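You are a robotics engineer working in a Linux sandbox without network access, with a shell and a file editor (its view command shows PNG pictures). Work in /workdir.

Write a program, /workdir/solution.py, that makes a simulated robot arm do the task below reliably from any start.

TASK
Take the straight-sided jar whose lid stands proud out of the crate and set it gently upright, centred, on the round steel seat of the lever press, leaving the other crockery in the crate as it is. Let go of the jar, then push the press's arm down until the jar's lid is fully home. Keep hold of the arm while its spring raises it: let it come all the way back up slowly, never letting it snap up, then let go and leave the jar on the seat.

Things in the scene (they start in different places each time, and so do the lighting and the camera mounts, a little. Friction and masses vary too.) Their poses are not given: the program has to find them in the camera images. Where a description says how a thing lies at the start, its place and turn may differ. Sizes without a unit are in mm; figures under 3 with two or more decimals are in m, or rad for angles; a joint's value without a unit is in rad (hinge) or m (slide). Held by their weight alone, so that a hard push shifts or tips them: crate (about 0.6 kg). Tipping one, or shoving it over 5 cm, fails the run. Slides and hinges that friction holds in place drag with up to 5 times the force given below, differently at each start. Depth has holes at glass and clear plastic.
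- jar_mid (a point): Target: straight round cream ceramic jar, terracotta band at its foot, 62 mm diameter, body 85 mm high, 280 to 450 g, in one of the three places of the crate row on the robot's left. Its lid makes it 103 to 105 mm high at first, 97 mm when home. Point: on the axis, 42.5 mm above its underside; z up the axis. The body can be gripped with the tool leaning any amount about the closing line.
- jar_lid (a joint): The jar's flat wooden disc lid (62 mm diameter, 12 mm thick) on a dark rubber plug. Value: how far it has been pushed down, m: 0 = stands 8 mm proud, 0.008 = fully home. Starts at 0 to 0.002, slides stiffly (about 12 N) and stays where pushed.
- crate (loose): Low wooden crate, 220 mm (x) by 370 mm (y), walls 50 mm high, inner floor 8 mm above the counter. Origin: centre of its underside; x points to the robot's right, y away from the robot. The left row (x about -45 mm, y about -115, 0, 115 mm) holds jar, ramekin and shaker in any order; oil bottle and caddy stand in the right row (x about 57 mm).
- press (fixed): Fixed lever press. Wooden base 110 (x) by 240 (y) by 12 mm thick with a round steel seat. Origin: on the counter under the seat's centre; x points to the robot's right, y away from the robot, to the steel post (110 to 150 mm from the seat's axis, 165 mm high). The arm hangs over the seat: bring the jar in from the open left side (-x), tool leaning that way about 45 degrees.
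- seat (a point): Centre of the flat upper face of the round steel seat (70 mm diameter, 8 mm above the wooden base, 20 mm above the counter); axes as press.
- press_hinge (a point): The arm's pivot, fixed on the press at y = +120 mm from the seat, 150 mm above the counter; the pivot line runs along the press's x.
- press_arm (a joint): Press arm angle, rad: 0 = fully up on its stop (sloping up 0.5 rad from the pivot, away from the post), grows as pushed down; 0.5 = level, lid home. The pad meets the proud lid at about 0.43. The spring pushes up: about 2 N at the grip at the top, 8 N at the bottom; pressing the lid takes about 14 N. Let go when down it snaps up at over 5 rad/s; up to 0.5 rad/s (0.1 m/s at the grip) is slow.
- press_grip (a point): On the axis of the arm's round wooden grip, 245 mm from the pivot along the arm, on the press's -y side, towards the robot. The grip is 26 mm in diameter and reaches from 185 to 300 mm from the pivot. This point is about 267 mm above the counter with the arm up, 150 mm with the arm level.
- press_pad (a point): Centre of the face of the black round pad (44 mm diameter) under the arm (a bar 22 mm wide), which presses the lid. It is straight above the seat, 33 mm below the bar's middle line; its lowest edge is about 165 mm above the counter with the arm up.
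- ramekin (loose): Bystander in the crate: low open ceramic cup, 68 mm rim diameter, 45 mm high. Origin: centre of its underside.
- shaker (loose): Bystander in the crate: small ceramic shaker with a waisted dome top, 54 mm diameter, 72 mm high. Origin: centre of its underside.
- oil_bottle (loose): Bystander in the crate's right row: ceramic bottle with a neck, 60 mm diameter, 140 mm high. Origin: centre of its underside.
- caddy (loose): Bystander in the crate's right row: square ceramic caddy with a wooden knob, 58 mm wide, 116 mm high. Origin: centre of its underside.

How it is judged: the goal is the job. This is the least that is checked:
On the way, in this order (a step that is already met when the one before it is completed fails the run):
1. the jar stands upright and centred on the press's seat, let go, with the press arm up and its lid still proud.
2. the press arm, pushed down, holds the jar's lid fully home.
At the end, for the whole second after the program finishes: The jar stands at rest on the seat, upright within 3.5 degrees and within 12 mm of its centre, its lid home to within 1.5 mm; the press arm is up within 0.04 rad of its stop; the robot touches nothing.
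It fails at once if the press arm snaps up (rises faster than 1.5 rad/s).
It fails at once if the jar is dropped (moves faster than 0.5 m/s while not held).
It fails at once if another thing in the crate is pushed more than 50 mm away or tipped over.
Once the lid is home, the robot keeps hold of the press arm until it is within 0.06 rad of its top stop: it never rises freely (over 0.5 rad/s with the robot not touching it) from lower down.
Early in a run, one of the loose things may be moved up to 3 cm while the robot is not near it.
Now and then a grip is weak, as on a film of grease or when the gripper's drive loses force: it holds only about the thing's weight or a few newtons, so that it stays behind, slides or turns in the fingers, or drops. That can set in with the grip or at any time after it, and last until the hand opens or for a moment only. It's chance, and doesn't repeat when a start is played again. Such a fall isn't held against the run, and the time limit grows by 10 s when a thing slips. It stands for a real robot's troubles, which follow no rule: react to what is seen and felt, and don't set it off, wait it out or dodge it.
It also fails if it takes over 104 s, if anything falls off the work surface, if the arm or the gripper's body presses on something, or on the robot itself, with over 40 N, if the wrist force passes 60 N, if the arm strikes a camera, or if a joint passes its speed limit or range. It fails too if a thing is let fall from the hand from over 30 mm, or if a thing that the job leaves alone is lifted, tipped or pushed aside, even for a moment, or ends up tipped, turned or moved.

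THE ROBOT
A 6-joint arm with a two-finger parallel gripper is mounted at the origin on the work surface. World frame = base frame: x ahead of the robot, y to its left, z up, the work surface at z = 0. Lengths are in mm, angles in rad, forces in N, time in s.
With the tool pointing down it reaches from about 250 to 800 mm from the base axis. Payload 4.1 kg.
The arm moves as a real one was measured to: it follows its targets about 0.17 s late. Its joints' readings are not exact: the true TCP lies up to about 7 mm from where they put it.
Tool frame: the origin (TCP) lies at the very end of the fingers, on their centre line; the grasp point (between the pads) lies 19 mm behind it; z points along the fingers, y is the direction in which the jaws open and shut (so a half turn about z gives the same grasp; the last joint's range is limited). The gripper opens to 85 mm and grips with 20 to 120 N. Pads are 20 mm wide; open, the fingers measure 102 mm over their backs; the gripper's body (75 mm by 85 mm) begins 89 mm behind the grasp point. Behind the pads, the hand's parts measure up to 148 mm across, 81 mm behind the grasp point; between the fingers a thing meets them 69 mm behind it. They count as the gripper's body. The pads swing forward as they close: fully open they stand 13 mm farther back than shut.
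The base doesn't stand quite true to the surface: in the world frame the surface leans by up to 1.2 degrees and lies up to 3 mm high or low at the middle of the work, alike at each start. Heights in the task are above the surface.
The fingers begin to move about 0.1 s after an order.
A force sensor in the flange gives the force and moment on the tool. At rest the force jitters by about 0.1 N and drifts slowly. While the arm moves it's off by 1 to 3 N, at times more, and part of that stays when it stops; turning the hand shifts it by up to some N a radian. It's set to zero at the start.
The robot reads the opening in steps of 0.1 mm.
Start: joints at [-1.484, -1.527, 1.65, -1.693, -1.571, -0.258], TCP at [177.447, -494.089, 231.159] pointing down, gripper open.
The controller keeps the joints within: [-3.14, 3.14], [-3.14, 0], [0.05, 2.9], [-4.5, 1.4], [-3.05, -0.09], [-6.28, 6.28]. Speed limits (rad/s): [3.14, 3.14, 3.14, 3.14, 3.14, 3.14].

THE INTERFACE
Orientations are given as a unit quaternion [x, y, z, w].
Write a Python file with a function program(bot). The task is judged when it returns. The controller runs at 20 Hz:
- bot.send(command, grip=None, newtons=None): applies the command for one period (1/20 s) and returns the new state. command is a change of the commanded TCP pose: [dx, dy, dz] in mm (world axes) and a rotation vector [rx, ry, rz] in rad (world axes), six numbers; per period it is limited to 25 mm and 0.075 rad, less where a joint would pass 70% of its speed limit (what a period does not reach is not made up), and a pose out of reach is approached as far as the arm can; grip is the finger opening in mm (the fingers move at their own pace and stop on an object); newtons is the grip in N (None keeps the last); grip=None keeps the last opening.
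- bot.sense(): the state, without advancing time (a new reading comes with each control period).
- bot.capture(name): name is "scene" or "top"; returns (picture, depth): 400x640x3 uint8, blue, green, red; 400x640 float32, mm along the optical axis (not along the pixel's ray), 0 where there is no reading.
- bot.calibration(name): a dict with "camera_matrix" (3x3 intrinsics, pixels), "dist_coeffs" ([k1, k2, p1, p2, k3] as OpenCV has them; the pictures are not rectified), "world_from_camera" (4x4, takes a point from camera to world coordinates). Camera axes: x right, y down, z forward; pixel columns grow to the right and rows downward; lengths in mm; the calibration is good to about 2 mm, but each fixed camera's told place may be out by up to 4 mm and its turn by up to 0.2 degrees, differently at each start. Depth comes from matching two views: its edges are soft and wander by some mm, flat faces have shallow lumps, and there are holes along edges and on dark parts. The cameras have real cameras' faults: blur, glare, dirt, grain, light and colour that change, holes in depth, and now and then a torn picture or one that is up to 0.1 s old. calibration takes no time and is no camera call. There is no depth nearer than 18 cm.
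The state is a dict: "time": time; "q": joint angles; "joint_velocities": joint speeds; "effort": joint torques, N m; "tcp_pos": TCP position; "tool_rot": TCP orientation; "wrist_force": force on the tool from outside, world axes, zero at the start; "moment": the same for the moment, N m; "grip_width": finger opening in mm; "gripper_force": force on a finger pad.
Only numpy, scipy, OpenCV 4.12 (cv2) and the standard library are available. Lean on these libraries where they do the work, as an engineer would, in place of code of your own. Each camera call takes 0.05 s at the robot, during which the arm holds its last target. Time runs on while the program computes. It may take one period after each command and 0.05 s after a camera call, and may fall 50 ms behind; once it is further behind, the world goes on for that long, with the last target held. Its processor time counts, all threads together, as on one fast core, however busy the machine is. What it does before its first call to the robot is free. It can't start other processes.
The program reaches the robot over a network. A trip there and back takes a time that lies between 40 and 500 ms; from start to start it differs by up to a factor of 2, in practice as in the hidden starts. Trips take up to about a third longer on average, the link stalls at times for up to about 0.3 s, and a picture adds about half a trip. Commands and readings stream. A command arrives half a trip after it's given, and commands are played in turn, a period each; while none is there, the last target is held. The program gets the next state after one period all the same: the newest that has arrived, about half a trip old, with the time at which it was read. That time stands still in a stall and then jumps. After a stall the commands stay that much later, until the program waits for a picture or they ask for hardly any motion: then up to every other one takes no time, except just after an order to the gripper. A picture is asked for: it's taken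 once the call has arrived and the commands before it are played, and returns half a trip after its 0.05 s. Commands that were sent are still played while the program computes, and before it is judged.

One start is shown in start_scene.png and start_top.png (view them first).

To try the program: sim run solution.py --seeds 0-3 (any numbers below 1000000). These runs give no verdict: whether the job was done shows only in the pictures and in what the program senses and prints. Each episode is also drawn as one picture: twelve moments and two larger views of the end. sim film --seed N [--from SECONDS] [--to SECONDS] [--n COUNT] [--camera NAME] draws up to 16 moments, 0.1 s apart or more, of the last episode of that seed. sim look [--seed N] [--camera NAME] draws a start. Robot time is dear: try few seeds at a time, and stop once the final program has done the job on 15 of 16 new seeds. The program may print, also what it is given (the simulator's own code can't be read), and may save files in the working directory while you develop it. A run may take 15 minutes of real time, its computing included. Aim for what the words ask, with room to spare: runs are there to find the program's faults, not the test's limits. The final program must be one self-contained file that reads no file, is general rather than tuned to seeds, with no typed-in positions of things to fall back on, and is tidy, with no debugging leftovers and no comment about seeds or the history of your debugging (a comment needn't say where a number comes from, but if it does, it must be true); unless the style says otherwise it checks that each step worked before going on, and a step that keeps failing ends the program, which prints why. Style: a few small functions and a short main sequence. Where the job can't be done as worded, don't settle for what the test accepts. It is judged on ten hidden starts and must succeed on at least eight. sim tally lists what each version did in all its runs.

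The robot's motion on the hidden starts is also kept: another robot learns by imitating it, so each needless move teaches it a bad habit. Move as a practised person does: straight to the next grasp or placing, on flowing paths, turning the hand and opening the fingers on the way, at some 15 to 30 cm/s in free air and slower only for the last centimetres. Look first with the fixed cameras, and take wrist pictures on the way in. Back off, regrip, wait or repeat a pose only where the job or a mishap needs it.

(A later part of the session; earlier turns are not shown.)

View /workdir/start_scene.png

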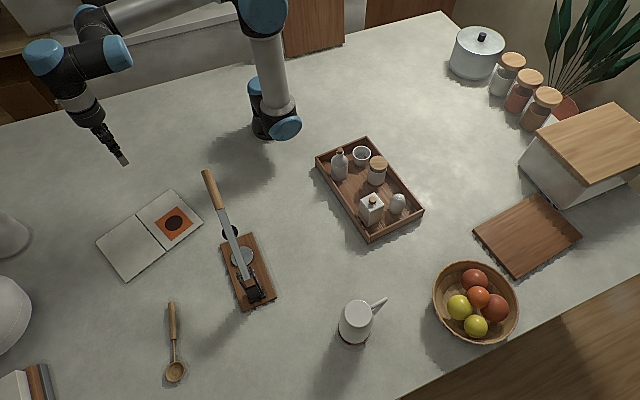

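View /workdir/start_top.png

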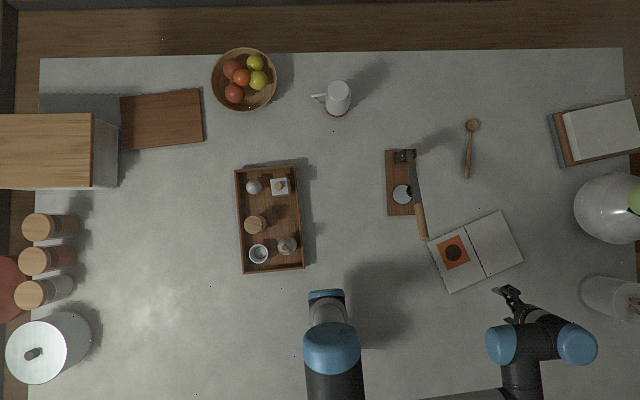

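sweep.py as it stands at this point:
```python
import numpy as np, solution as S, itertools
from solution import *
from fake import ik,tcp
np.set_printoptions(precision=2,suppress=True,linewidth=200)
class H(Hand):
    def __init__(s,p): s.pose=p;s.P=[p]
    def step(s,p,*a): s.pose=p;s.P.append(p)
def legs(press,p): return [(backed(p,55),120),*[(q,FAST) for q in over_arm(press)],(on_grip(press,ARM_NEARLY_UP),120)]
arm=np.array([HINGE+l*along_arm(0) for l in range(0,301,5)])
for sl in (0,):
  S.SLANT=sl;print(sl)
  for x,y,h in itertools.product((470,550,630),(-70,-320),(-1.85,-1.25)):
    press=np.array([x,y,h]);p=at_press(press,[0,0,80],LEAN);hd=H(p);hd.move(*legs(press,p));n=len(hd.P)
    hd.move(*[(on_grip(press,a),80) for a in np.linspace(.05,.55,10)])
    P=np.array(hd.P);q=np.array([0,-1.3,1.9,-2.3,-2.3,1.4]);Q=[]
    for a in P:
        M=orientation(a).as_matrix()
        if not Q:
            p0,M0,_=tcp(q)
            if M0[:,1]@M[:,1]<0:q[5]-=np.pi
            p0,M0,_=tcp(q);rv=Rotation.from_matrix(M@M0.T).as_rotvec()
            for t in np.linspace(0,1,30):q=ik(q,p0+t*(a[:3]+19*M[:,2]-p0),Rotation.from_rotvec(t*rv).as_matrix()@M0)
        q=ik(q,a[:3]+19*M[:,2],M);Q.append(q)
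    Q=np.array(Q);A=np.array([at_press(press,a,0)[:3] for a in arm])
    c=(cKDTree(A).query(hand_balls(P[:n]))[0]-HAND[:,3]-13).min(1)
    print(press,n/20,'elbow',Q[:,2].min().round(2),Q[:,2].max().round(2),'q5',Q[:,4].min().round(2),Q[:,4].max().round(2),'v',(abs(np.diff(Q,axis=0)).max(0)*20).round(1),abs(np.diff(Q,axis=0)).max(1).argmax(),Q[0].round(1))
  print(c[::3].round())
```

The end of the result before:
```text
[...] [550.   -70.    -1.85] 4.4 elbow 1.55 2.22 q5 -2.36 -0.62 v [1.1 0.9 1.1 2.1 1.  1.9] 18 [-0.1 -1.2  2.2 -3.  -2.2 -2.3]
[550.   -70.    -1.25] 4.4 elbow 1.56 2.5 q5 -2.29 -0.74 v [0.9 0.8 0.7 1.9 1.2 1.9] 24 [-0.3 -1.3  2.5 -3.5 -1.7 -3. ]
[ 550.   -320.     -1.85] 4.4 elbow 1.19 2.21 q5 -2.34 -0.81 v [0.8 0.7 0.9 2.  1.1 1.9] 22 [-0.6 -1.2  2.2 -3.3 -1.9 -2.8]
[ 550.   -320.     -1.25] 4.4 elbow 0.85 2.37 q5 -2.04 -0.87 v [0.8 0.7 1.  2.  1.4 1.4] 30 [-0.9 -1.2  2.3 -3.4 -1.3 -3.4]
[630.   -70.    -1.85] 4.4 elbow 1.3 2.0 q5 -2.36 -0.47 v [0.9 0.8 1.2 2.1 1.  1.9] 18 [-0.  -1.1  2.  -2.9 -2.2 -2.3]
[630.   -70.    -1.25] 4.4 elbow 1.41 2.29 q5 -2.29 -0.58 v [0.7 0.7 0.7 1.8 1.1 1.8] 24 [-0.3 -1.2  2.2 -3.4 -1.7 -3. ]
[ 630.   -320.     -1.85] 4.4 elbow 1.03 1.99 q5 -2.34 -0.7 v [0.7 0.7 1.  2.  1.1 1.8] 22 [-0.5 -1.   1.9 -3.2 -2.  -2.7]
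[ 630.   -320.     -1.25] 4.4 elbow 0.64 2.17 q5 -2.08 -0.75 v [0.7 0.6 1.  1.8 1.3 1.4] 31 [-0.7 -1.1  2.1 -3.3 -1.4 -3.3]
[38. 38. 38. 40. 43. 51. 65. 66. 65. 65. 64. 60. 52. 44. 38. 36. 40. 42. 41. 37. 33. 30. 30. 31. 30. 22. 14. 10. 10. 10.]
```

```bash
cd /workdir; sed -i 's/\[0,0,80\],LEAN)/[0,0,80])/' sweep.py; python3 sweep.py; python3 - <<'E'
import pickle,numpy as np
for f in ('7_433798','10_461382'):
    d=pickle.load(open(f'logs/{f}.pkl','rb'));V=abs(np.array([r[3]['joint_velocities'] for r in d['rows']]));i=V.max(1).argmax();print(V.max(0).round(2),d['rows'][i][3]['time'],d['rows'][i][3]['tcp_pos'])
E
```

```text
0
[470.   -70.    -1.85] 3.95 elbow 1.77 2.31 q5 -2.32 -0.82 v [1.4 0.9 0.4 1.1 1.  2. ] 41 [-0.  -1.3  2.  -2.  -2.3 -1.2]
[470.   -70.    -1.25] 4.0 elbow 1.66 2.34 q5 -2.33 -0.9 v [1.1 1.  0.6 1.3 1.2 1.3] 25 [-0.  -1.4  2.3 -2.9 -2.3 -2. ]
[ 470.   -320.     -1.85] 3.95 elbow 1.3 2.01 q5 -2.35 -0.94 v [0.9 0.8 0.4 1.  1.1 1.4] 37 [-0.5 -1.2  2.  -2.6 -2.3 -1.9]
[ 470.   -320.     -1.25] 4.0 elbow 0.99 2.37 q5 -2.05 -0.99 v [0.8 1.1 1.1 2.2 0.9 0.9] 22 [-0.6 -1.2  2.3 -3.3 -2.  -2.7]
[550.   -70.    -1.85] 3.95 elbow 1.54 2.17 q5 -2.32 -0.62 v [1.1 0.9 0.4 0.8 1.  1.7] 42 [-0.  -1.1  1.7 -1.9 -2.3 -1.2]
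[550.   -70.    -1.25] 4.0 elbow 1.56 2.12 q5 -2.33 -0.74 v [0.9 0.9 0.6 1.2 1.1 1.2] 26 [-0.  -1.2  2.1 -2.8 -2.3 -2. ]
[ 550.   -320.     -1.85] 3.95 elbow 1.19 1.77 q5 -2.35 -0.81 v [0.8 0.7 0.3 0.9 1.1 1.3] 40 [-0.4 -1.   1.8 -2.4 -2.3 -1.8]
[ 550.   -320.     -1.25] 4.0 elbow 0.85 2.17 q5 -2.1 -0.87 v [0.7 0.9 1.  2.  0.9 1. ] 22 [-0.5 -1.1  2.1 -3.2 -2.1 -2.6]
[630.   -70.    -1.85] 3.95 elbow 1.28 1.99 q5 -2.32 -0.47 v [0.9 0.8 0.4 1.  1.  1.9] 58 [-0.  -0.9  1.5 -1.8 -2.3 -1.2]
[630.   -70.    -1.25] 4.0 elbow 1.41 1.9 q5 -2.33 -0.58 v [0.7 0.8 0.5 1.2 1.1 1.2] 58 [-0.  -1.1  1.9 -2.7 -2.3 -2. ]
[ 630.   -320.     -1.85] 3.95 elbow 1.03 1.51 q5 -2.36 -0.7 v [0.7 0.7 0.4 1.  1.1 1.5] 58 [-0.4 -0.9  1.5 -2.3 -2.4 -1.7]
[ 630.   -320.     -1.25] 4.0 elbow 0.64 1.96 q5 -2.14 -0.75 v [0.6 0.8 1.  1.8 0.9 1.1] 23 [-0.5 -1.   1.9 -3.  -2.1 -2.5]
[37. 38. 40. 44. 48. 52. 59. 63. 62. 53. 46. 40. 36. 38. 42. 41. 38. 34. 31. 30. 31. 31. 24. 16. 11. 10. 10.]
[1.21 0.91 0.98 1.94 0.86 1.11] 15.7667 [ 423.70344526 -255.61747853  208.34918695]
[1.13 0.79 0.77 1.57 0.98 1.21] 15.125 [ 489.58803779 -181.25331155  221.08900063]
```

```bash
cd /workdir; sed -i 's/90.0, 1.15/90.0, 1.0/' solution.py; python3 sweep.py | cut -c45-90 | head -13; cat solution.py wrap.py inject.py > faults.py; sim run faults.py --seeds 7;  sim run faults.py --seeds 12; cat solution.py
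```

```text

5 -2.32 -0.82 v [1.2 0.8 0.4 0.9 0.9 1.7] 44 [
5 -2.33 -0.9 v [1.  0.9 0.6 1.2 1.  1.2] 27 [-
 q5 -2.35 -0.94 v [0.8 0.7 0.4 0.9 1.  1.2] 40
7 q5 -2.05 -0.99 v [0.7 1.  1.  2.  0.8 0.8] 2
5 -2.32 -0.62 v [0.9 0.8 0.4 0.7 0.9 1.5] 45 [
5 -2.33 -0.74 v [0.8 0.8 0.5 1.1 1.  1. ] 27 [
7 q5 -2.35 -0.81 v [0.7 0.7 0.3 0.8 1.  1.2] 4
7 q5 -2.1 -0.87 v [0.6 0.8 0.9 1.8 0.8 0.9] 22
5 -2.32 -0.47 v [0.8 0.7 0.4 0.9 0.9 1.7] 64 [
 -2.33 -0.58 v [0.6 0.7 0.5 1.1 1.  1.1] 65 [-
1 q5 -2.36 -0.7 v [0.6 0.6 0.3 0.9 1.  1.3] 64
6 q5 -2.14 -0.75 v [0.6 0.7 0.9 1.6 0.8 0.9] 2
seed 7: ran (76.85 s, 0.21 s of it while the program computed)
  peaks (forces smoothed over 0.04 s; joint_speed as a share of its limit): {'wrist_N': 40.9, 'joint_speed': 0.48}
  printed:
    The jar slipped.
    The jar stands 15 mm off centre.
    The jar stands 3 mm off centre.
    The lid is home: the arm stopped hard at 0.52 rad and is up again.
    logs/27_422941.pkl
seed 7 drawn, picture: /workdir/pics/film_34_7.png
1 run
seed 12: ran (60.86 s, 0.15 s of it while the program computed)
  peaks (forces smoothed over 0.04 s; joint_speed as a share of its limit): {'wrist_N': 39.17, 'joint_speed': 0.47}
  printed:
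    The jar slipped.
    The jar stands 2 mm off centre.
    The lid is home: the arm stopped hard at 0.52 rad and is up again.
    logs/28_445290.pkl
seed 12 drawn, picture: /workdir/pics/film_35_12.png
1 run
"""Set the jar on the lever press, press its lid home and let the press arm back up slowly.

Places are in mm in the counter's frame: the world frame, tilted so that the counter is z = 0.
A hand pose is [x, y, z, heading, lean, roll]: the grasp point, the bearing that the fingers lean
towards, their angle from straight down, and the turn about them (0 = the jaws close level).
The press is [x, y, heading]: its seat's centre and the bearing of its x axis.
"""
from collections import deque

import cv2
import numpy as np
from scipy import ndimage, optimize
from scipy.spatial import cKDTree
from scipy.spatial.transform import Rotation

PERIOD = 0.05
UP = np.array([0.0, 0.0, 1.0])
HALF_TURN = Rotation.from_rotvec(np.pi * UP)
WORK_MIDDLE = np.array([500.0, 0.0, 0.0])
REACH = 850.0
TRIES = 4

JAR_RADIUS, JAR_HEIGHT, LID_THICKNESS = 31.0, 104.0, 12.0
SEAT_HEIGHT = 20.0
SEATED_LID = SEAT_HEIGHT + JAR_HEIGHT
HINGE = np.array([0.0, 120.0, 150.0])
ARM_SLOPE = 0.5
ABOVE_CROCKERY = 160.0

OPEN = 85.0
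TCP_AHEAD = 19.0
FAST, BRISK, SLOW, TURN_SPEED = 280.0, 200.0, 90.0, 1.0
STIFFNESS = 10.0        # N/mm against a hard stop
UNFELT_PERIODS = 10     # from ordering a move to feeling its effect

LEAN = np.pi / 4
BELOW_LID = 44.0        # where the jar is gripped
LEVER = 265.0           # where the press arm is gripped, from its pivot
GRIP_HEADING = -2.05    # keeps the wrist in reach and off its singularity along the stroke
ARM_NEARLY_UP, ARM_NEAR_LID = 0.035, 0.42
HOME_FORCE = 37.0       # more than the spring and the stiffest lid take together

# Balls [x, y, z, radius] round the open hand, in tool axes from the grasp point.
HAND = np.array([[0, side * y, z, r] for side in (-1, 1) for y, z, r in
                 ((42, -2, 10), (42, -16, 10), (45, -30, 12), (50, -45, 15), (55, -62, 17), (56, -81, 18))]
                + [[0, 0, z, 44] for z in (-115, -150, -190)] + [[0, 0, z, 58] for z in (-240, -290)], float)


class Failure(Exception):
    """A step did not work and there is no way on."""


def unit(v):
    return v / np.linalg.norm(v)


def apart(a, b):
    """Distance along the counter."""
    return np.linalg.norm(a[..., :2] - b[..., :2], axis=-1)


# ---------------------------------------------------------------- seeing

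class Camera:
    """A fixed camera and its latest picture."""

    def __init__(self, bot, name):
        self.bot, self.name = bot, name
        told = bot.calibration(name)
        self.matrix, self.distortion = np.array(told["camera_matrix"]), np.array(told["dist_coeffs"])
        pose = np.array(told["world_from_camera"])
        self.axes, self.eye = pose[:3, :3], pose[:3, 3]
        pixels = np.mgrid[:400, :640][::-1].reshape(2, -1).T.astype(np.float32)
        rays = cv2.undistortPoints(pixels[:, None], self.matrix, self.distortion)[:, 0]
        self.rays = np.c_[rays, np.ones(len(rays))]

    def look(self):
        """Take a picture; keep its warmth and brightness, and its points that lie ahead and in reach."""
        picture, depth = self.bot.capture(self.name)
        blue, green, red = cv2.split(np.log(cv2.GaussianBlur(picture.astype(np.float32), (0, 0), 0.6) + 12))
        self.colours = (red - blue, 0.5 * green)
        jump = cv2.dilate(depth, None) - cv2.erode(np.where(depth > 0, depth, np.inf), None)
        offsets = (self.rays * depth.reshape(-1, 1)) @ self.axes.T
        x, y, _ = (offsets + self.eye).T
        keep = ((depth > 0) & (jump < 40)).ravel() & (x > 150) & (np.hypot(x, y) < REACH)
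        offsets, warmth = offsets[keep], self.colours[0].ravel()[keep]
        counter = abs(offsets[:, 2] + self.eye[2]) < 25
        self.points = self.eye - offsets * self.eye[2] / np.median(offsets[counter, 2])
        self.wood = self.points[warmth > np.median(warmth[counter]) + 0.25]
        self.redness = (red + blue - 2 * green).ravel()[keep]

    def steps(self, points, normals):
        """By how much warmth and brightness fall across an outline, from inside to outside."""
        local = (np.vstack([points - 3 * normals, points + 3 * normals]) - self.eye) @ self.axes
        pixels = cv2.projectPoints(local, np.zeros(3), np.zeros(3), self.matrix, self.distortion)[0][:, 0]
        samples = np.array([ndimage.map_coordinates(c, pixels.T[::-1], order=1) for c in self.colours])
        return np.subtract(*np.split(samples, 2, axis=1))

    def contrast(self, points, normals):
        """How well an outline shows, from 0 to 1."""
        return np.tanh(2 * np.linalg.norm(self.steps(points, normals), axis=0)).mean()


def see(cameras, find, tries=3):
    """Take pictures until find gives an answer; None if it never does."""
    for _ in range(tries):
        for camera in cameras:
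            camera.look()
        found = find()
        if found is not None:
            return found
    return None


def level(cameras):
    """Find the counter's tilt and move the cameras and their points into the counter's frame."""
    points = np.vstack([c.points[::10] for c in cameras])
    rows, flat = np.c_[points[:, :2], np.ones(len(points))], abs(points[:, 2]) < 25
    for tolerance in (12, 8, 5, 5):
        plane = np.linalg.lstsq(rows[flat], points[flat, 2], rcond=None)[0]
        flat = abs(rows @ plane - points[:, 2]) < tolerance
    tilt = Rotation.align_vectors([[-plane[0], -plane[1], 1]], [UP])[0]
    for c in cameras:
        c.axes = tilt.inv().as_matrix() @ c.axes
        c.eye, c.points, c.wood = (WORK_MIDDLE + tilt.inv().apply(p - WORK_MIDDLE) for p in (c.eye, c.points, c.wood))
        c.at_start = c.points
    return tilt


def points_between(cameras, low, high, wooden=False):
    points = np.vstack([c.wood if wooden else c.points for c in cameras])
    return points[(points[:, 2] > low) & (points[:, 2] < high)]


def densest(points, radius):
    """The largest group of points within radius of one of them."""
    return points[max(cKDTree(points[:, :3]).query_ball_point(points[::3, :3], radius), key=len, default=[])]


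def best_fit(score, guess, steps):
    simplex = np.vstack([np.zeros(len(guess)), np.eye(len(guess))])
    fit = optimize.minimize(lambda k: -score(guess + k * steps), simplex[0], method="Nelder-Mead",
                            options={"initial_simplex": simplex, "xatol": 0.05})
    return guess + fit.x * steps, -fit.fun


def spokes(angles):
    return np.c_[np.cos(angles), np.sin(angles), 0 * angles]


def disc_outline(eye, top, radius, thickness):
    """Points and outward normals of a level disc's outline as seen from eye."""
    normals = spokes(np.linspace(0, 2 * np.pi, 48, endpoint=False))
    points = top + radius * normals
    points[:, 2] -= thickness * (((eye - points) * normals).sum(axis=1) > 0)
    return points, normals


def along_arm(angle):
    return np.array([0, -np.cos(ARM_SLOPE - angle), np.sin(ARM_SLOPE - angle)])


def press_contrast(camera, press):
    """How well the seat and the sides of the grip and of the base show, were the press there."""
    origin, turn = np.r_[press[:2], 0], Rotation.from_rotvec(press[2] * UP).as_matrix()
    eye = (camera.eye - origin) @ turn
    across = unit(np.cross(along_arm(0), eye - HINGE))
    parts = [disc_outline(eye, SEAT_HEIGHT * UP, 35, 8)]
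    for side in (-1, 1):
        grip = HINGE + np.outer(np.linspace(192, 292, 12), along_arm(0)) + 13 * side * across
        base = [[55 * side, y, 0 if eye[0] * side > 55 else 12] for y in np.linspace(-60, 100, 12)]
        parts += [(grip, [side * across] * 12), (base, [[side, 0, 0]] * 12)]
    points, normals = (np.vstack(part) @ turn.T for part in zip(*parts))
    return camera.contrast(origin + points, normals)


def find_press(cameras):
    """The press, found by its raised wooden grip, or None. Shifts the cameras to agree on the seat."""
    grip = densest(points_between(cameras, 230, 320, wooden=True), 65)
    if len(grip) < 60:
        return None
    middle = grip.mean(axis=0)
    bar = points_between(cameras, 140, 220)
    bar = bar[abs(middle[2] - bar[:, 2] - np.tan(ARM_SLOPE) * apart(bar, middle)) < 20]
    if len(bar) < 30:
        return None
    away = unit(np.median(bar[:, :2], axis=0) - middle[:2])
    guess = np.r_[middle[:2] + away * (242 * np.cos(ARM_SLOPE) - HINGE[1]), np.arctan2(-away[0], away[1])]
    fits, scores = zip(*(best_fit(lambda p: press_contrast(c, p), guess, [4, 4, 0.02]) for c in cameras))
    if min(scores) < 0.42 or np.any(np.ptp(fits, axis=0) > [18, 18, 0.05]):
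        return None
    press = np.mean(fits, axis=0)
    for camera, fit in zip(cameras, fits):
        camera.eye[:2] += (press - fit)[:2]
    return press


def find_lid(cameras, low, high):
    """The middle of the top of the jar's lid, sought between two heights, or None."""
    patch = densest(points_between(cameras, low, high, wooden=True), 36)
    if len(patch) < 150:
        return None
    height = np.median(patch[:, 2]) + 3
    middle, score = best_fit(lambda xy: np.mean([
        c.contrast(*disc_outline(c.eye, np.r_[xy, height], JAR_RADIUS, LID_THICKNESS)) for c in cameras]),
        patch[:, :2].mean(axis=0), 3)
    return np.r_[middle, height] if score > 0.3 and apart(middle, patch.mean(axis=0)) < 14 else None


def find_seated_lid(cameras, press):
    """Like find_lid, for a jar half hidden by the press arm: goes by the outline of its cream wall."""
    wood = points_between(cameras, 100, 135, wooden=True)
    patch = densest(wood[apart(wood, press) < 110], 36)
    if len(patch) < 25 or apart(patch.mean(axis=0), press) > 50:
        return None
    places = np.r_[patch[:, :2].mean(axis=0), 0] + np.mgrid[-30:31:2, -30:31:2, :1].reshape(3, -1).T
    score = 0
    for camera in cameras:
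        facing = np.arctan2(*(camera.eye[:2] - press[:2])[::-1])
        front, sides = spokes(facing + np.linspace(-1.4, 1.4, 20)), spokes(facing + np.tile([-np.pi / 2, np.pi / 2], 10))
        for normals, heights, weight in ((front, SEATED_LID - LID_THICKNESS, 2), (front, SEAT_HEIGHT + 9, -1),
                                         (sides, np.linspace(35, 100, 20), -1)):
            edges = places[:, None] + JAR_RADIUS * normals + np.outer(heights, UP)
            warmth = camera.steps(edges.reshape(-1, 3), np.tile(normals, (len(places), 1)))[0]
            score += weight * np.tanh(3 * warmth).reshape(len(places), -1).mean(axis=1)
    return places[score.argmax()] + SEATED_LID * UP


def find_fallen_jar(cameras):
    """[x, y, z, bearing from lid to foot] of the middle of the jar lying on its side, or None.

    It is what was not there at the start, and its redder end is its foot.
    """
    points = np.vstack([np.c_[c.points, c.redness] for c in cameras])
    points = points[(points[:, 2] > 40) & (points[:, 2] < 80)]
    before = np.vstack([c.at_start for c in cameras])
    jar = densest(points[cKDTree(before[before[:, 2] > 25]).query(points[:, :3])[0] > 10], 65)
    if len(jar) < 200:
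        return None
    middle = jar[:, :2].mean(axis=0)
    axis = np.linalg.svd(jar[:, :2] - middle, full_matrices=False)[2][0]
    along = (jar[:, :2] - middle) @ axis
    ends = np.percentile(along, [2, 98])
    footward = axis * np.sign(along ** 3 @ (jar[:, 3] - np.median(jar[:, 3])))
    if not 80 < np.ptp(ends) < 120:
        return None
    return np.r_[middle + ends.mean() * axis, np.percentile(jar[:, 2], 85) - JAR_RADIUS + 2, np.arctan2(*footward[::-1])]


# ---------------------------------------------------------------- moving

def orientation(pose):
    return Rotation.from_euler("ZYZ", pose[..., 3:] * [1, -1, 1] + [0, np.pi, 0])


def shifted(pose, offset):
    return pose + np.r_[offset, 0, 0, 0]


def at_height(pose, height):
    return np.r_[pose[:2], height, pose[3:]]


def backed(pose, distance):
    """The pose drawn back along the fingers."""
    return shifted(pose, -distance * orientation(pose).apply(UP))


def at_press(press, place, heading=0.0, lean=LEAN, roll=0.0):
    """A hand pose given in the press's frame."""
    return np.r_[Rotation.from_rotvec(press[2] * UP).apply(place) + [*press[:2], 0], press[2] + heading, lean, roll]


def on_grip(press, angle):
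    """The hand on the arm's grip from the right, one finger over it and one under it.

    The upper finger bears the spring, so the arm cannot slide out of a weak grip.
    """
    from_right = orientation(np.array([0, 0, 0, 0, -np.pi / 2, -np.pi / 2]))
    turn = Rotation.from_euler("XZ", [angle - ARM_SLOPE, GRIP_HEADING - press[2]]) * from_right
    return at_press(press, HINGE + LEVER * along_arm(angle), *(turn.as_euler("ZYZ") % (2 * np.pi) - np.pi))


def over_arm(press):
    """Poses that lead from the left of the seat over the end of the raised arm to beside its grip."""
    grip = on_grip(press, ARM_NEARLY_UP)
    return [at_press(press, [-85, -20, 175]), at_press(press, [-80, -110, 300], 0, 0.2, -0.2),
            at_press(press, [-10, -170, 345], (grip[3] - press[2]) / 2, -0.5, -0.6), backed(grip, 65)]


class Hand:
    """The robot, commanded by hand poses. It starts pointing down."""

    def __init__(self, bot, tilt):
        self.bot, self.tilt, self.state = bot, tilt, bot.sense()
        self.tcp, self.turn = np.array(self.state["tcp_pos"]), Rotation.from_quat(self.state["tool_rot"])
        jaws = self.turn.apply([0, 1, 0])
        place = WORK_MIDDLE + tilt.inv().apply(self.tcp + TCP_AHEAD * UP - WORK_MIDDLE)
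        self.pose = np.r_[place, np.arctan2(-jaws[0], jaws[1]) % -np.pi, 0, 0]
        self.flip = Rotation.identity() if orientation(self.pose).apply([0, 1, 0]) @ jaws > 0 else HALF_TURN
        self.zero, self.yielding, self.give = np.zeros(3), False, np.zeros(3)

    @property
    def force(self):
        return self.state["wrist_force"] - self.zero

    @property
    def width(self):
        return self.state["grip_width"]

    @property
    def holds_jar(self):
        return 50 < self.width < 68

    def tare(self):
        self.state = self.bot.sense()
        self.zero = np.array(self.state["wrist_force"])

    def step(self, pose, grip=None, newtons=None):
        """One period towards pose. While yielding, the hand gives way to forces across its closing line."""
        turn = self.tilt * orientation(pose) * self.flip
        if self.yielding:
            jaws = turn.apply([0, 1, 0])
            self.give += 0.15 * PERIOD * (self.force - jaws * (self.force @ jaws))
        tcp = WORK_MIDDLE + self.tilt.apply(pose[:3] - WORK_MIDDLE) + TCP_AHEAD * turn.apply(UP) + self.give
        self.state = self.bot.send(np.r_[tcp - self.tcp, (turn * self.turn.inv()).as_rotvec()], grip, newtons)
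        self.pose, self.tcp, self.turn = pose, tcp, turn

    def hold(self, periods):
        for _ in range(periods):
            self.step(self.pose)

    def move(self, *legs, stop=lambda: False):
        """Flow through legs of (pose, speed), rounding the corners. False if stop cut the move short."""
        poses = np.array([self.pose] + [pose for pose, _ in legs])
        change = np.diff(poses, axis=0)
        seconds = np.maximum(np.linalg.norm(change[:, :3], axis=1) / [speed for _, speed in legs],
                             np.linalg.norm(change[:, 3:], axis=1) / TURN_SPEED)
        knots = np.r_[0, np.cumsum(seconds + 1e-6)]
        times = np.arange(-4 * PERIOD, knots[-1] + 5 * PERIOD, PERIOD)
        path = np.column_stack([np.interp(times, knots, column) for column in poses.T])
        for pose in ndimage.gaussian_filter1d(path, 2.2, axis=0, mode="nearest", radius=4)[1:]:
            self.step(pose)
            if stop():
                return False
        return True

    def feel(self, pose_at, distance, load, enough, limit):
        """Go along pose_at(mm) until load() passes enough, then ease off; returns the mm gone, or None.

        Travel that is ordered but not yet felt is kept so short that a hard stop takes no more than limit.
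        """
        unfelt, gone, read_at = deque([0.0], UNFELT_PERIODS), 0.0, None
        while load() < enough:
            if gone > distance:
                return None
            if self.state["time"] != read_at:
                read_at, room = self.state["time"], (limit - max(load(), 0)) / STIFFNESS
                unfelt.append(np.clip(room - sum(unfelt) + unfelt[0], 0, room / UNFELT_PERIODS))
                gone += unfelt[-1]
            self.step(pose_at(gone))
        gone -= sum(unfelt) / 2
        self.step(pose_at(gone))
        return gone

    def close(self, newtons):
        """Close the fingers until they press firmly or meet; a grip that stays feeble is taken afresh."""
        for _ in range(TRIES):
            for _ in range(30):
                self.step(self.pose, 0, newtons)
                if self.state["gripper_force"] > 0.6 * newtons or self.width < 5:
                    return
            self.release(min(self.width + 5, 80))
        raise Failure("the fingers do not grip firmly")

    def release(self, clear):
        """Open the fingers; returns once they are wider than clear."""
        for _ in range(60):
            self.step(self.pose, OPEN)
            if self.width > clear:
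                return
        raise Failure("the fingers do not open")


# ---------------------------------------------------------------- keeping clear

def hand_balls(poses):
    """Centres of the hand's balls, for each pose."""
    return poses[:, None, :3] + np.einsum("pij,bj->pbi", orientation(poses).as_matrix(), HAND[:, :3])


def obstacles(cameras, hand, *jar):
    """A search tree of what stands on the counter, without the hand, stray points and the jar.

    The jar is given by points on its axis. What is higher than the crockery comes from the first
    pictures, in which the robot was out of the way.
    """
    points = points_between(cameras, 25, ABOVE_CROCKERY)
    gaps = np.linalg.norm(points[:, None] - hand_balls(hand.pose[None]), axis=2) - HAND[:, 3]
    points = points[(apart(points, np.array(jar)[:, None]).min(axis=0) > JAR_RADIUS + 13) & (gaps.min(axis=1) > 20)]
    points = np.vstack([points] + [c.at_start[c.at_start[:, 2] > ABOVE_CROCKERY] for c in cameras])
    return cKDTree(points[cKDTree(points).query(points, 6)[0][:, -1] < 8])


def tallest(tree, poses, margin):
    """For each pose, the height of the tallest crockery within margin of a jar held there."""
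    points = tree.data[tree.data[:, 2] < ABOVE_CROCKERY]
    return np.where(apart(points, poses[..., None, :]) < JAR_RADIUS + margin, points[:, 2], 0).max(axis=-1)


def room(tree, grasp):
    """The least gap round the open hand on its way into a grasp."""
    balls = hand_balls(np.array([backed(grasp, distance) for distance in (0, 20, 40, 70, 120, 180)]))
    return (tree.query(balls, distance_upper_bound=100)[0] - HAND[:, 3]).min()


def overreach(grasp):
    """How far the wrist leaves its comfortable ring round the base on its way into a grasp."""
    radius = np.hypot(*backed(grasp, 410)[:2])
    return max(radius - 740, 260 - radius, 0)


def plan_grasp(tree, lid, press):
    """The grasp on the standing jar, as near to the press's heading as room and reach allow."""
    turns = np.linspace(-0.9, 0.9, 19) if apart(lid, press) > 110 else [0]
    return max((np.r_[lid - BELOW_LID * UP, press[2] + turn, LEAN, 0] for turn in turns),
               key=lambda grasp: min(room(tree, grasp), 18) - 8 * abs(grasp[3] - press[2]) - 0.3 * overreach(grasp))


def plan_gate(tree, press):
    """Where the jar is sighted before it goes under the arm: off the press's base if the crate allows."""
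    gate = at_press(press, [-92, 0, SEATED_LID - BELOW_LID + 17])
    if tallest(tree, gate, 20) > 0:
        return at_press(press, [-75, 0, SEATED_LID - BELOW_LID + 24])
    return gate


def plan_carry(tree, start, gate):
    """Legs that lift the jar, pass over what stands on the way and sink to the gate."""
    if apart(start, gate) < 120:
        return [(at_height(start, gate[2]), 150), (gate, SLOW)]
    line = np.linspace(start, gate, 31)
    line = line[apart(line, gate) > 30]
    tops = tallest(tree, line, 30)
    cruise = max(tops.max(), 50) + 40 + JAR_HEIGHT - BELOW_LID
    last = line[np.flatnonzero(tops >= 0.6 * tops.max())[-1]]
    return [(shifted(start, np.clip(cruise - start[2], 0, 15) * UP), SLOW), (at_height(start, cruise), BRISK),
            (at_height(last, cruise), FAST), (gate, BRISK)]


# ---------------------------------------------------------------- the job

def find_at_start(cameras, find, what):
    """What find makes of the pictures at hand, or else of new ones."""
    found = find()
    if found is None and (found := see(cameras, find)) is None:
        raise Failure(f"cannot find {what}")
    return found


def find_standing_lid(cameras, press):
    lid = find_seated_lid(cameras, press)
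    return find_lid(cameras, 92, 130) if lid is None else lid


def reach_crate(hand, cameras, press, lid):
    """From the start, over the press, to just short of the jar."""
    ready = backed(plan_grasp(obstacles(cameras, hand, lid), lid, press), 120)
    over = [at_height(hand.pose + share * (ready - hand.pose), 380) for share in (0.2, 0.55)]
    hand.move(*[(pose, FAST) for pose in (*over, ready)])


def take(hand, grasp):
    """Go into a grasp, over the crockery if the hand is not near it yet, and close."""
    ready = backed(grasp, 120)
    far = apart(hand.pose, ready) > 70 or np.linalg.norm((hand.pose - ready)[3:]) > 0.7
    over = [(at_height(pose, max(hand.pose[2], 210)), FAST) for pose in (hand.pose, ready) if far]
    hand.move(*over, (backed(grasp, 65), BRISK), (grasp, SLOW))
    hand.close(50)


def carry(hand, *legs):
    """Move with the jar; stops and returns False if it is lost."""
    return hand.holds_jar and hand.move(*legs, stop=lambda: not hand.holds_jar)


def lower(hand, distance):
    """Lower the jar until something bears it, by distance at the most."""
    start, hanging = hand.pose, hand.force[2]
    hand.feel(lambda mm: shifted(start, -mm * UP), distance, lambda: hand.force[2] - hanging, 2.5, 28)


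def swing_upright(hand, grasp, press):
    """Take the fallen jar, leaning towards its foot, and swing it upright in the air. False if it is lost."""
    take(hand, grasp)
    lifted = at_height(grasp, 220)
    upright = np.r_[lifted[:3], press[2] + np.copysign(np.pi, grasp[3] - press[2]), -LEAN, 0]
    if not carry(hand, (shifted(grasp, 15 * UP), SLOW), (lifted, BRISK), (upright, FAST)):
        hand.release(70)
        return False
    # The same orientation, told as the usual lean with the jaws swapped.
    hand.pose, hand.flip = np.r_[lifted[:3], press[2], LEAN, 0], HALF_TURN * hand.flip
    return True


def turn_round(hand, tree, grasp, press):
    """Take the fallen jar from straight above and lay it down again with its lid to the left."""
    turned = np.r_[grasp[:3], press[2], 0, 0]
    spin = [shifted(pose, 20 * UP) for pose in np.linspace(grasp, turned, 9)]
    if min(room(tree, pose) for pose in (grasp, *spin)) < 5:
        raise Failure("the jar has fallen where the hand has no room to take it")
    take(hand, grasp)
    if carry(hand, (spin[0], SLOW), (spin[-1], SLOW)):
        hand.hold(4)
        lower(hand, 30)
    hand.release(70)
    hand.move((shifted(hand.pose, 80 * UP), BRISK), (backed(np.r_[turned[:4], LEAN, 0], 260), FAST))


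def pick_fallen_jar(hand, cameras, press, jar):
    """One go at the fallen jar. Returns the obstacles if it is now upright in the hand, else None."""
    footward = spokes(jar[3:])[0]
    tree = obstacles(cameras, hand, *(jar[:3] + mm * footward for mm in (-26, 0, 26)))
    turn = (jar[3] - press[2] + np.pi) % (2 * np.pi) - np.pi
    grasp = np.r_[jar[:3] - (JAR_HEIGHT / 2 - BELOW_LID) * footward, press[2] + turn, LEAN, 0]
    if abs(turn) < np.pi / 2 and room(tree, grasp) > 8 and overreach(grasp) < 30:
        return tree if swing_upright(hand, grasp, press) else None
    turn_round(hand, tree, np.r_[jar[:3], grasp[3], 0, 0], press)
    return None


def pick_jar(hand, cameras, press):
    """Get the jar upright in the hand, wherever it stands or lies; returns the obstacles."""
    for attempt in range(TRIES + 1):
        lid = see(cameras, lambda: find_standing_lid(cameras, press), tries=1 if attempt else 2)
        if lid is not None:
            tree = obstacles(cameras, hand, lid)
            take(hand, plan_grasp(tree, lid, press))
            return tree
        if attempt == 0:  # the hand may hide it
            hand.move((backed(hand.pose, 130), FAST))
        elif (jar := find_fallen_jar(cameras)) is not None and (tree := pick_fallen_jar(hand, cameras, press, jar)):
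            return tree
    raise Failure("cannot find the jar or get it upright")


def place_jar(hand, cameras, press, tree):
    """Bring the jar beside the seat, see how it sits in the hand, slide it under the arm and set it down."""
    if not carry(hand, *plan_carry(tree, hand.pose, plan_gate(tree, press))):
        return False
    hand.hold(4)
    lid = see(cameras, lambda: find_lid(cameras, hand.pose[2], hand.pose[2] + BELOW_LID + 20))
    hand.hold(1)
    if not hand.holds_jar:
        return False
    if lid is None:
        lower(hand, 45)
        return False
    above = shifted(hand.pose, np.r_[press[:2], SEATED_LID + 4] - lid)
    raised = at_height(hand.pose, max(hand.pose[2], above[2] + 12))
    nearly = at_height((hand.pose + 4 * above) / 5, above[2] + 12)
    if not carry(hand, (raised, SLOW), (nearly, 130), (above, 60)):
        return False
    lower(hand, 16)
    return True


def seat_jar(hand, cameras, press):
    """One try at seating the jar. True with the open hand round the arm's grip, False left of the press."""
    placed = place_jar(hand, cameras, press, pick_jar(hand, cameras, press))
    hand.release(70)
    if not placed:
        print("The jar slipped.")
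        hand.move((backed(hand.pose, 100 if hand.pose[2] < 150 else 20), 150))
        return False
    way = over_arm(press)
    hand.move((backed(hand.pose, 55), 120), *[(pose, FAST) for pose in way], (on_grip(press, ARM_NEARLY_UP), 120))
    lid = see(cameras, lambda: find_seated_lid(cameras, press))
    print("The jar is not on the seat." if lid is None else f"The jar stands {apart(lid, press):.0f} mm off centre.")
    if lid is not None and apart(lid, press) < 8:
        return True
    hand.move(*[(pose, FAST) for pose in way[::-1]])
    return False


def press_lid(hand, press):
    """Grip the arm, push it down onto the lid until it stops hard, and lead it back up to its stop."""
    def stroke(start, end, speed):
        hand.move(*[(on_grip(press, angle), speed) for angle in np.linspace(start, end, 12)])

    hand.tare()
    hand.close(40)
    if not 15 < hand.width < 35:
        raise Failure("the fingers did not find the press arm's grip")
    hand.yielding = True
    stroke(ARM_NEARLY_UP, ARM_NEAR_LID, SLOW)
    gone = hand.feel(lambda mm: on_grip(press, ARM_NEAR_LID + mm / LEVER), 65, lambda: hand.force[2], HOME_FORCE, 44)
    bottom = ARM_NEAR_LID + (65 if gone is None else gone) / LEVER
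    stroke(bottom, ARM_NEARLY_UP, 75)
    sprung = hand.force[2]
    hand.feel(lambda mm: on_grip(press, ARM_NEARLY_UP - mm / LEVER), 25, lambda: sprung - hand.force[2], 5, 40)
    hand.yielding = False
    hand.release(40)
    hand.move((backed(hand.pose, 70), 150))
    hand.hold(4)
    if gone is None or bottom < 0.48:
        raise Failure(f"the press arm did not stop where the lid is home, but at {bottom:.2f} rad")
    print(f"The lid is home: the arm stopped hard at {bottom:.2f} rad and is up again.")


def program(bot):
    cameras = [Camera(bot, "top"), Camera(bot, "scene")]
    try:
        hand = Hand(bot, see(cameras, lambda: level(cameras)))
        press = find_at_start(cameras, lambda: find_press(cameras), "the press")
        reach_crate(hand, cameras, press, find_at_start(cameras, lambda: find_lid(cameras, 92, 130), "the jar"))
        if not any(seat_jar(hand, cameras, press) for _ in range(TRIES)):
            raise Failure(f"the jar is not on the seat after {TRIES} tries")
        press_lid(hand, press)
    except Failure as reason:
        print(f"Stopped: {reason}.")
```

```bash
cd /workdir; python3 - <<'E'
s=open('solution.py').read()
def rep(a,b):
    global s
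    assert s.count(a)==1,a
    s=s.replace(a,b)
rep("read_at, room =","read_at, slack =")
rep("np.clip(room - sum(unfelt) + unfelt[0], 0, room / UNFELT_PERIODS)","np.clip(slack - sum(unfelt) + unfelt[0], 0, slack / UNFELT_PERIODS)")
rep("hanging, 2.5, 28)","hanging, 4, 28)")
rep("min(scores) < 0.42","min(scores) < 0.36")
rep("score > 0.3 and","score > 0.27 and")
rep('''        front, sides = spokes(facing + np.linspace(-1.4, 1.4, 20)), spokes(facing + np.tile([-np.pi / 2, np.pi / 2], 10))
''','''        front = spokes(facing + np.linspace(-1.4, 1.4, 20))
        sides = spokes(facing + np.tile([-np.pi / 2, np.pi / 2], 10))
''')
rep('''    return np.r_[middle + ends.mean() * axis, np.percentile(jar[:, 2], 85) - JAR_RADIUS + 2, np.arctan2(*footward[::-1])]
''','''    height = np.percentile(jar[:, 2], 85) + 2 - JAR_RADIUS
    return np.r_[middle + ends.mean() * axis, height, np.arctan2(*footward[::-1])]
''')
rep('''    hand.feel(lambda mm: on_grip(press, ARM_NEARLY_UP - mm / LEVER), 25, lambda: sprung - hand.force[2], 5, 40)
''','''    risen = hand.feel(lambda mm: on_grip(press, ARM_NEARLY_UP - mm / LEVER), 25, lambda: sprung - hand.force[2], 5, 40)
    if risen is None and hand.width < 35:  # fingers that were forced apart do not feel the stop
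        raise Failure("the press arm did not come up against its stop")
''')
open('solution.py','w').write(s)
E
awk 'length>120' solution.py; sim run solution.py --seeds 100-115
```

```text
seed 100: ran (31.16 s, 0.17 s of it while the program computed)
  peaks (forces smoothed over 0.04 s; joint_speed as a share of its limit): {'wrist_N': 38.64, 'joint_speed': 0.46}
  printed:
    The jar stands 2 mm off centre.
    The lid is home: the arm stopped hard at 0.52 rad and is up again.
seed 101: ran (31.72 s, 0.17 s of it while the program computed)
  peaks (forces smoothed over 0.04 s; joint_speed as a share of its limit): {'wrist_N': 40.84, 'joint_speed': 0.41}
  printed:
    The jar stands 2 mm off centre.
    The lid is home: the arm stopped hard at 0.52 rad and is up again.
seed 102: ran (33.21 s, 0.16 s of it while the program computed)
  peaks (forces smoothed over 0.04 s; joint_speed as a share of its limit): {'wrist_N': 39.8, 'joint_speed': 0.37}
  printed:
    The jar stands 2 mm off centre.
    The lid is home: the arm stopped hard at 0.52 rad and is up again.
seed 103: ran (31.7 s, 0.18 s of it while the program computed)
  peaks (forces smoothed over 0.04 s; joint_speed as a share of its limit): {'wrist_N': 40.16, 'joint_speed': 0.4}
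  printed:
    The jar stands 2 mm off centre.
    The lid is home: the arm stopped hard at 0.52 rad and is up again.
seed 104: ran (32.65 s, 0.15 s of it while the program computed)
  peaks (forces smoothed over 0.04 s; joint_speed as a share of its limit): {'wrist_N': 38.89, 'joint_speed': 0.41}
  printed:
    The jar stands 1 mm off centre.
    The lid is home: the arm stopped hard at 0.52 rad and is up again.
seed 105: ran (33.82 s, 0.14 s of it while the program computed)
  peaks (forces smoothed over 0.04 s; joint_speed as a share of its limit): {'wrist_N': 43.29, 'joint_speed': 0.47}
  printed:
    The jar stands 3 mm off centre.
    The lid is home: the arm stopped hard at 0.53 rad and is up again.
seed 106: ran (31.28 s, 0.13 s of it while the program computed)
  peaks (forces smoothed over 0.04 s; joint_speed as a share of its limit): {'wrist_N': 43.69, 'joint_speed': 0.37}
  printed:
    The jar stands 1 mm off centre.
    The lid is home: the arm stopped hard at 0.52 rad and is up again.
seed 107: ran (32.48 s, 0.18 s of it while the program computed)
  peaks (forces smoothed over 0.04 s; joint_speed as a share of its limit): {'wrist_N': 37.4, 'joint_speed': 0.55}
  printed:
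    The jar stands 2 mm off centre.
    The lid is home: the arm stopped hard at 0.53 rad and is up again.
seed 108: ran (31.92 s, 0.15 s of it while the program computed)
  peaks (forces smoothed over 0.04 s; joint_speed as a share of its limit): {'wrist_N': 38.87, 'joint_speed': 0.53}
  printed:
    The jar stands 3 mm off centre.
    The lid is home: the arm stopped hard at 0.53 rad and is up again.
seed 109: ran (31.64 s, 0.13 s of it while the program computed)
  peaks (forces smoothed over 0.04 s; joint_speed as a share of its limit): {'wrist_N': 40.91, 'joint_speed': 0.36}
  printed:
    The jar stands 1 mm off centre.
    The lid is home: the arm stopped hard at 0.52 rad and is up again.
seed 110: ran (32.45 s, 0.15 s of it while the program computed)
  peaks (forces smoothed over 0.04 s; joint_speed as a share of its limit): {'wrist_N': 38.75, 'joint_speed': 0.39}
  printed:
    The jar stands 3 mm off centre.
    The lid is home: the arm stopped hard at 0.52 rad and is up again.
seed 111: ran (31.97 s, 0.13 s of it while the program computed)
  peaks (forces smoothed over 0.04 s; joint_speed as a share of its limit): {'wrist_N': 38.67, 'joint_speed': 0.54}
  printed:
    The jar stands 2 mm off centre.
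    The lid is home: the arm stopped hard at 0.52 rad and is up again.
seed 112: ran (33.73 s, 0.13 s of it while the program computed)
  peaks (forces smoothed over 0.04 s; joint_speed as a share of its limit): {'wrist_N': 39.53, 'joint_speed': 0.38}
  printed:
    The jar stands 1 mm off centre.
    The lid is home: the arm stopped hard at 0.52 rad and is up again.
seed 113: ran (32.25 s, 0.15 s of it while the program computed)
  peaks (forces smoothed over 0.04 s; joint_speed as a share of its limit): {'wrist_N': 39.47, 'joint_speed': 0.47}
  printed:
    The jar stands 1 mm off centre.
    The lid is home: the arm stopped hard at 0.52 rad and is up again.
seed 114: ran (33.07 s, 0.16 s of it while the program computed)
  peaks (forces smoothed over 0.04 s; joint_speed as a share of its limit): {'wrist_N': 39.03, 'joint_speed': 0.44}
  printed:
    The jar stands 2 mm off centre.
    The lid is home: the arm stopped hard at 0.52 rad and is up again.
seed 115: ran (32.35 s, 0.15 s of it while the program computed)
  peaks (forces smoothed over 0.04 s; joint_speed as a share of its limit): {'wrist_N': 41.54, 'joint_speed': 0.39}
  printed:
    The jar stands 3 mm off centre.
    The lid is home: the arm stopped hard at 0.52 rad and is up again.
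seed 100 drawn, picture: /workdir/pics/film_51_100.png
seed 101 drawn, picture: /workdir/pics/film_51_101.png
seed 102 drawn, picture: /workdir/pics/film_51_102.png
seed 103 drawn, picture: /workdir/pics/film_51_103.png
seed 104 drawn, picture: /workdir/pics/film_51_104.png
seed 105 drawn, picture: /workdir/pics/film_51_105.png
seed 106 drawn, picture: /workdir/pics/film_51_106.png
seed 107 drawn, picture: /workdir/pics/film_51_107.png
seed 108 drawn, picture: /workdir/pics/film_51_108.png
seed 109 drawn, picture: /workdir/pics/film_51_109.png
seed 110 drawn, picture: /workdir/pics/film_51_110.png
seed 111 drawn, picture: /workdir/pics/film_51_111.png
seed 112 drawn, picture: /workdir/pics/film_51_112.png
seed 113 drawn, picture: /workdir/pics/film_51_113.png
seed 114 drawn, picture: /workdir/pics/film_51_114.png
seed 115 drawn, picture: /workdir/pics/film_51_115.png
16 run
```

```bash
cd /workdir; python3 - <<'E'
import cv2,numpy as np
T=[cv2.resize(cv2.imread(f'pics/film_51_{s}.png')[830:1070,720:1060],None,fx=1.5,fy=1.5,interpolation=cv2.INTER_CUBIC) for s in range(100,116)]
cv2.imwrite('o.png',np.vstack([np.hstack(T[i:i+4]) for i in range(0,16,4)]))
E
sim tally | tail -25
```

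View /workdir/o.png

```text
version 1, grab.py: 6 runs, on seeds 0-5; peak wrist force 0 N, highest fall 0 mm, largest shift of a thing to be left alone 0 mm
version 2, dev.py: 1 runs, on seeds 0; peak wrist force 60 N, highest fall 0 mm, largest shift of a thing to be left alone 0 mm
version 3, dev.py: 6 runs, on seeds 1-6; peak wrist force 52 N, highest fall 0 mm, largest shift of a thing to be left alone 0 mm
version 4, dev.py: 8 runs, on seeds 7-14; peak wrist force 46 N, highest fall 0 mm, largest shift of a thing to be left alone 0 mm
version 5, faults.py: 6 runs, on seeds 7-12; peak wrist force 41 N, highest fall 82 mm, largest shift of a thing to be left alone 0 mm
version 6, faults.py: 4 runs, on seeds 7-9,12; peak wrist force 68 N, highest fall 86 mm, largest shift of a thing to be left alone 0 mm
version 7, faults.py: 2 runs, on seeds 7,12; peak wrist force 64 N, highest fall 79 mm, largest shift of a thing to be left alone 0 mm
version 8, faults.py: 2 runs, on seeds 7,12; peak wrist force 41 N, highest fall 68 mm, largest shift of a thing to be left alone 0 mm
version 9, solution.py as it stands: 16 runs, on seeds 100-115; peak wrist force 44 N, highest fall 0 mm, largest shift of a thing to be left alone 0 mm
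```

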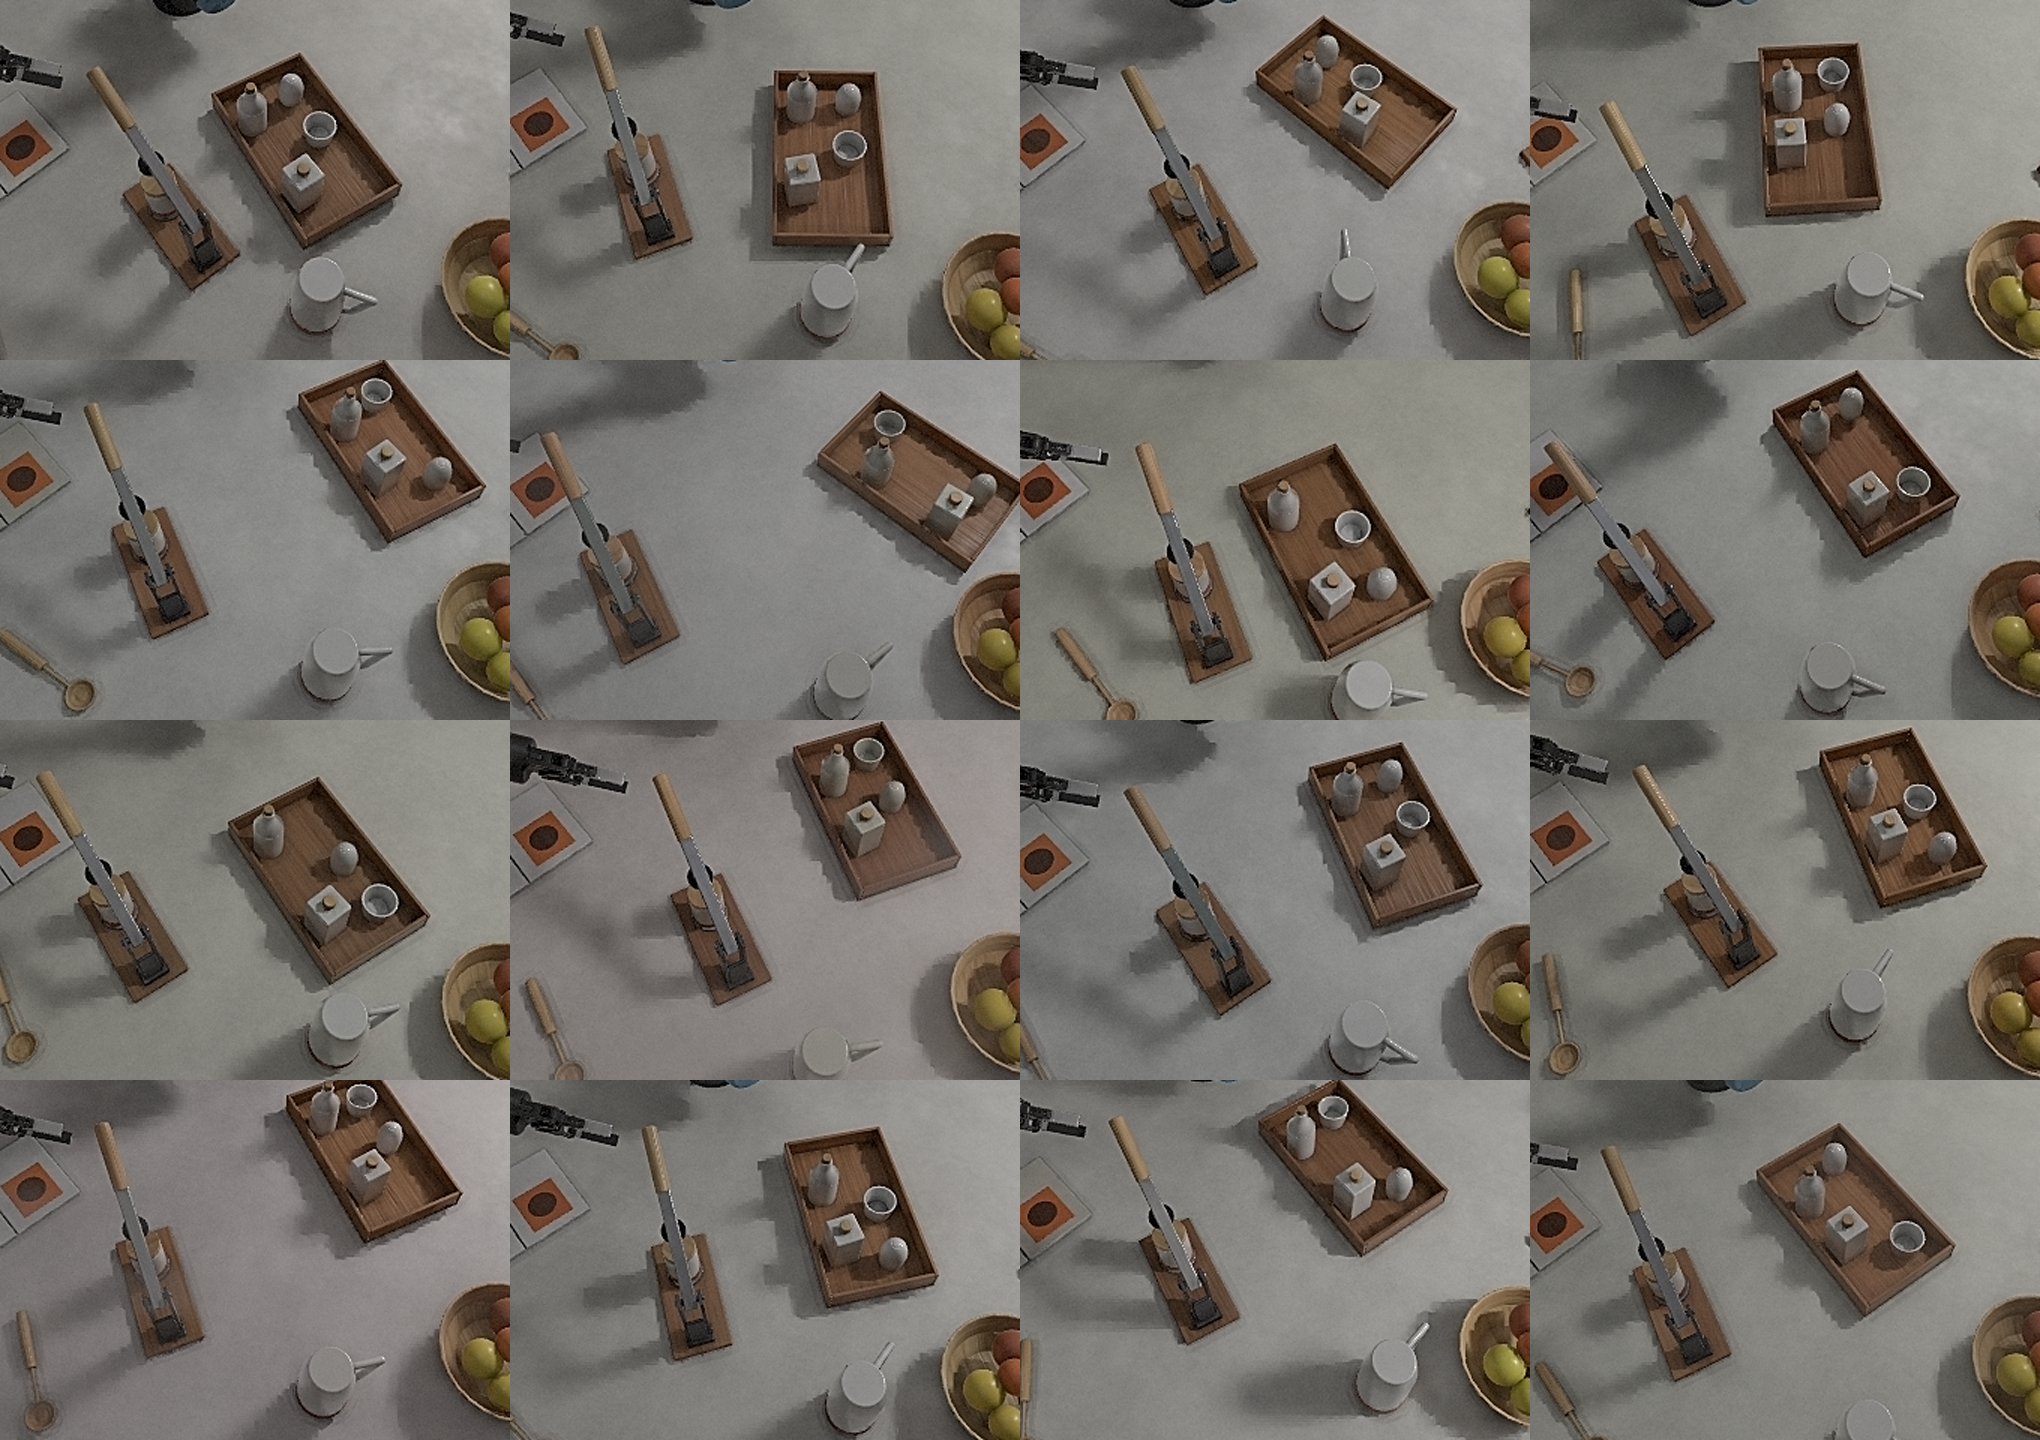

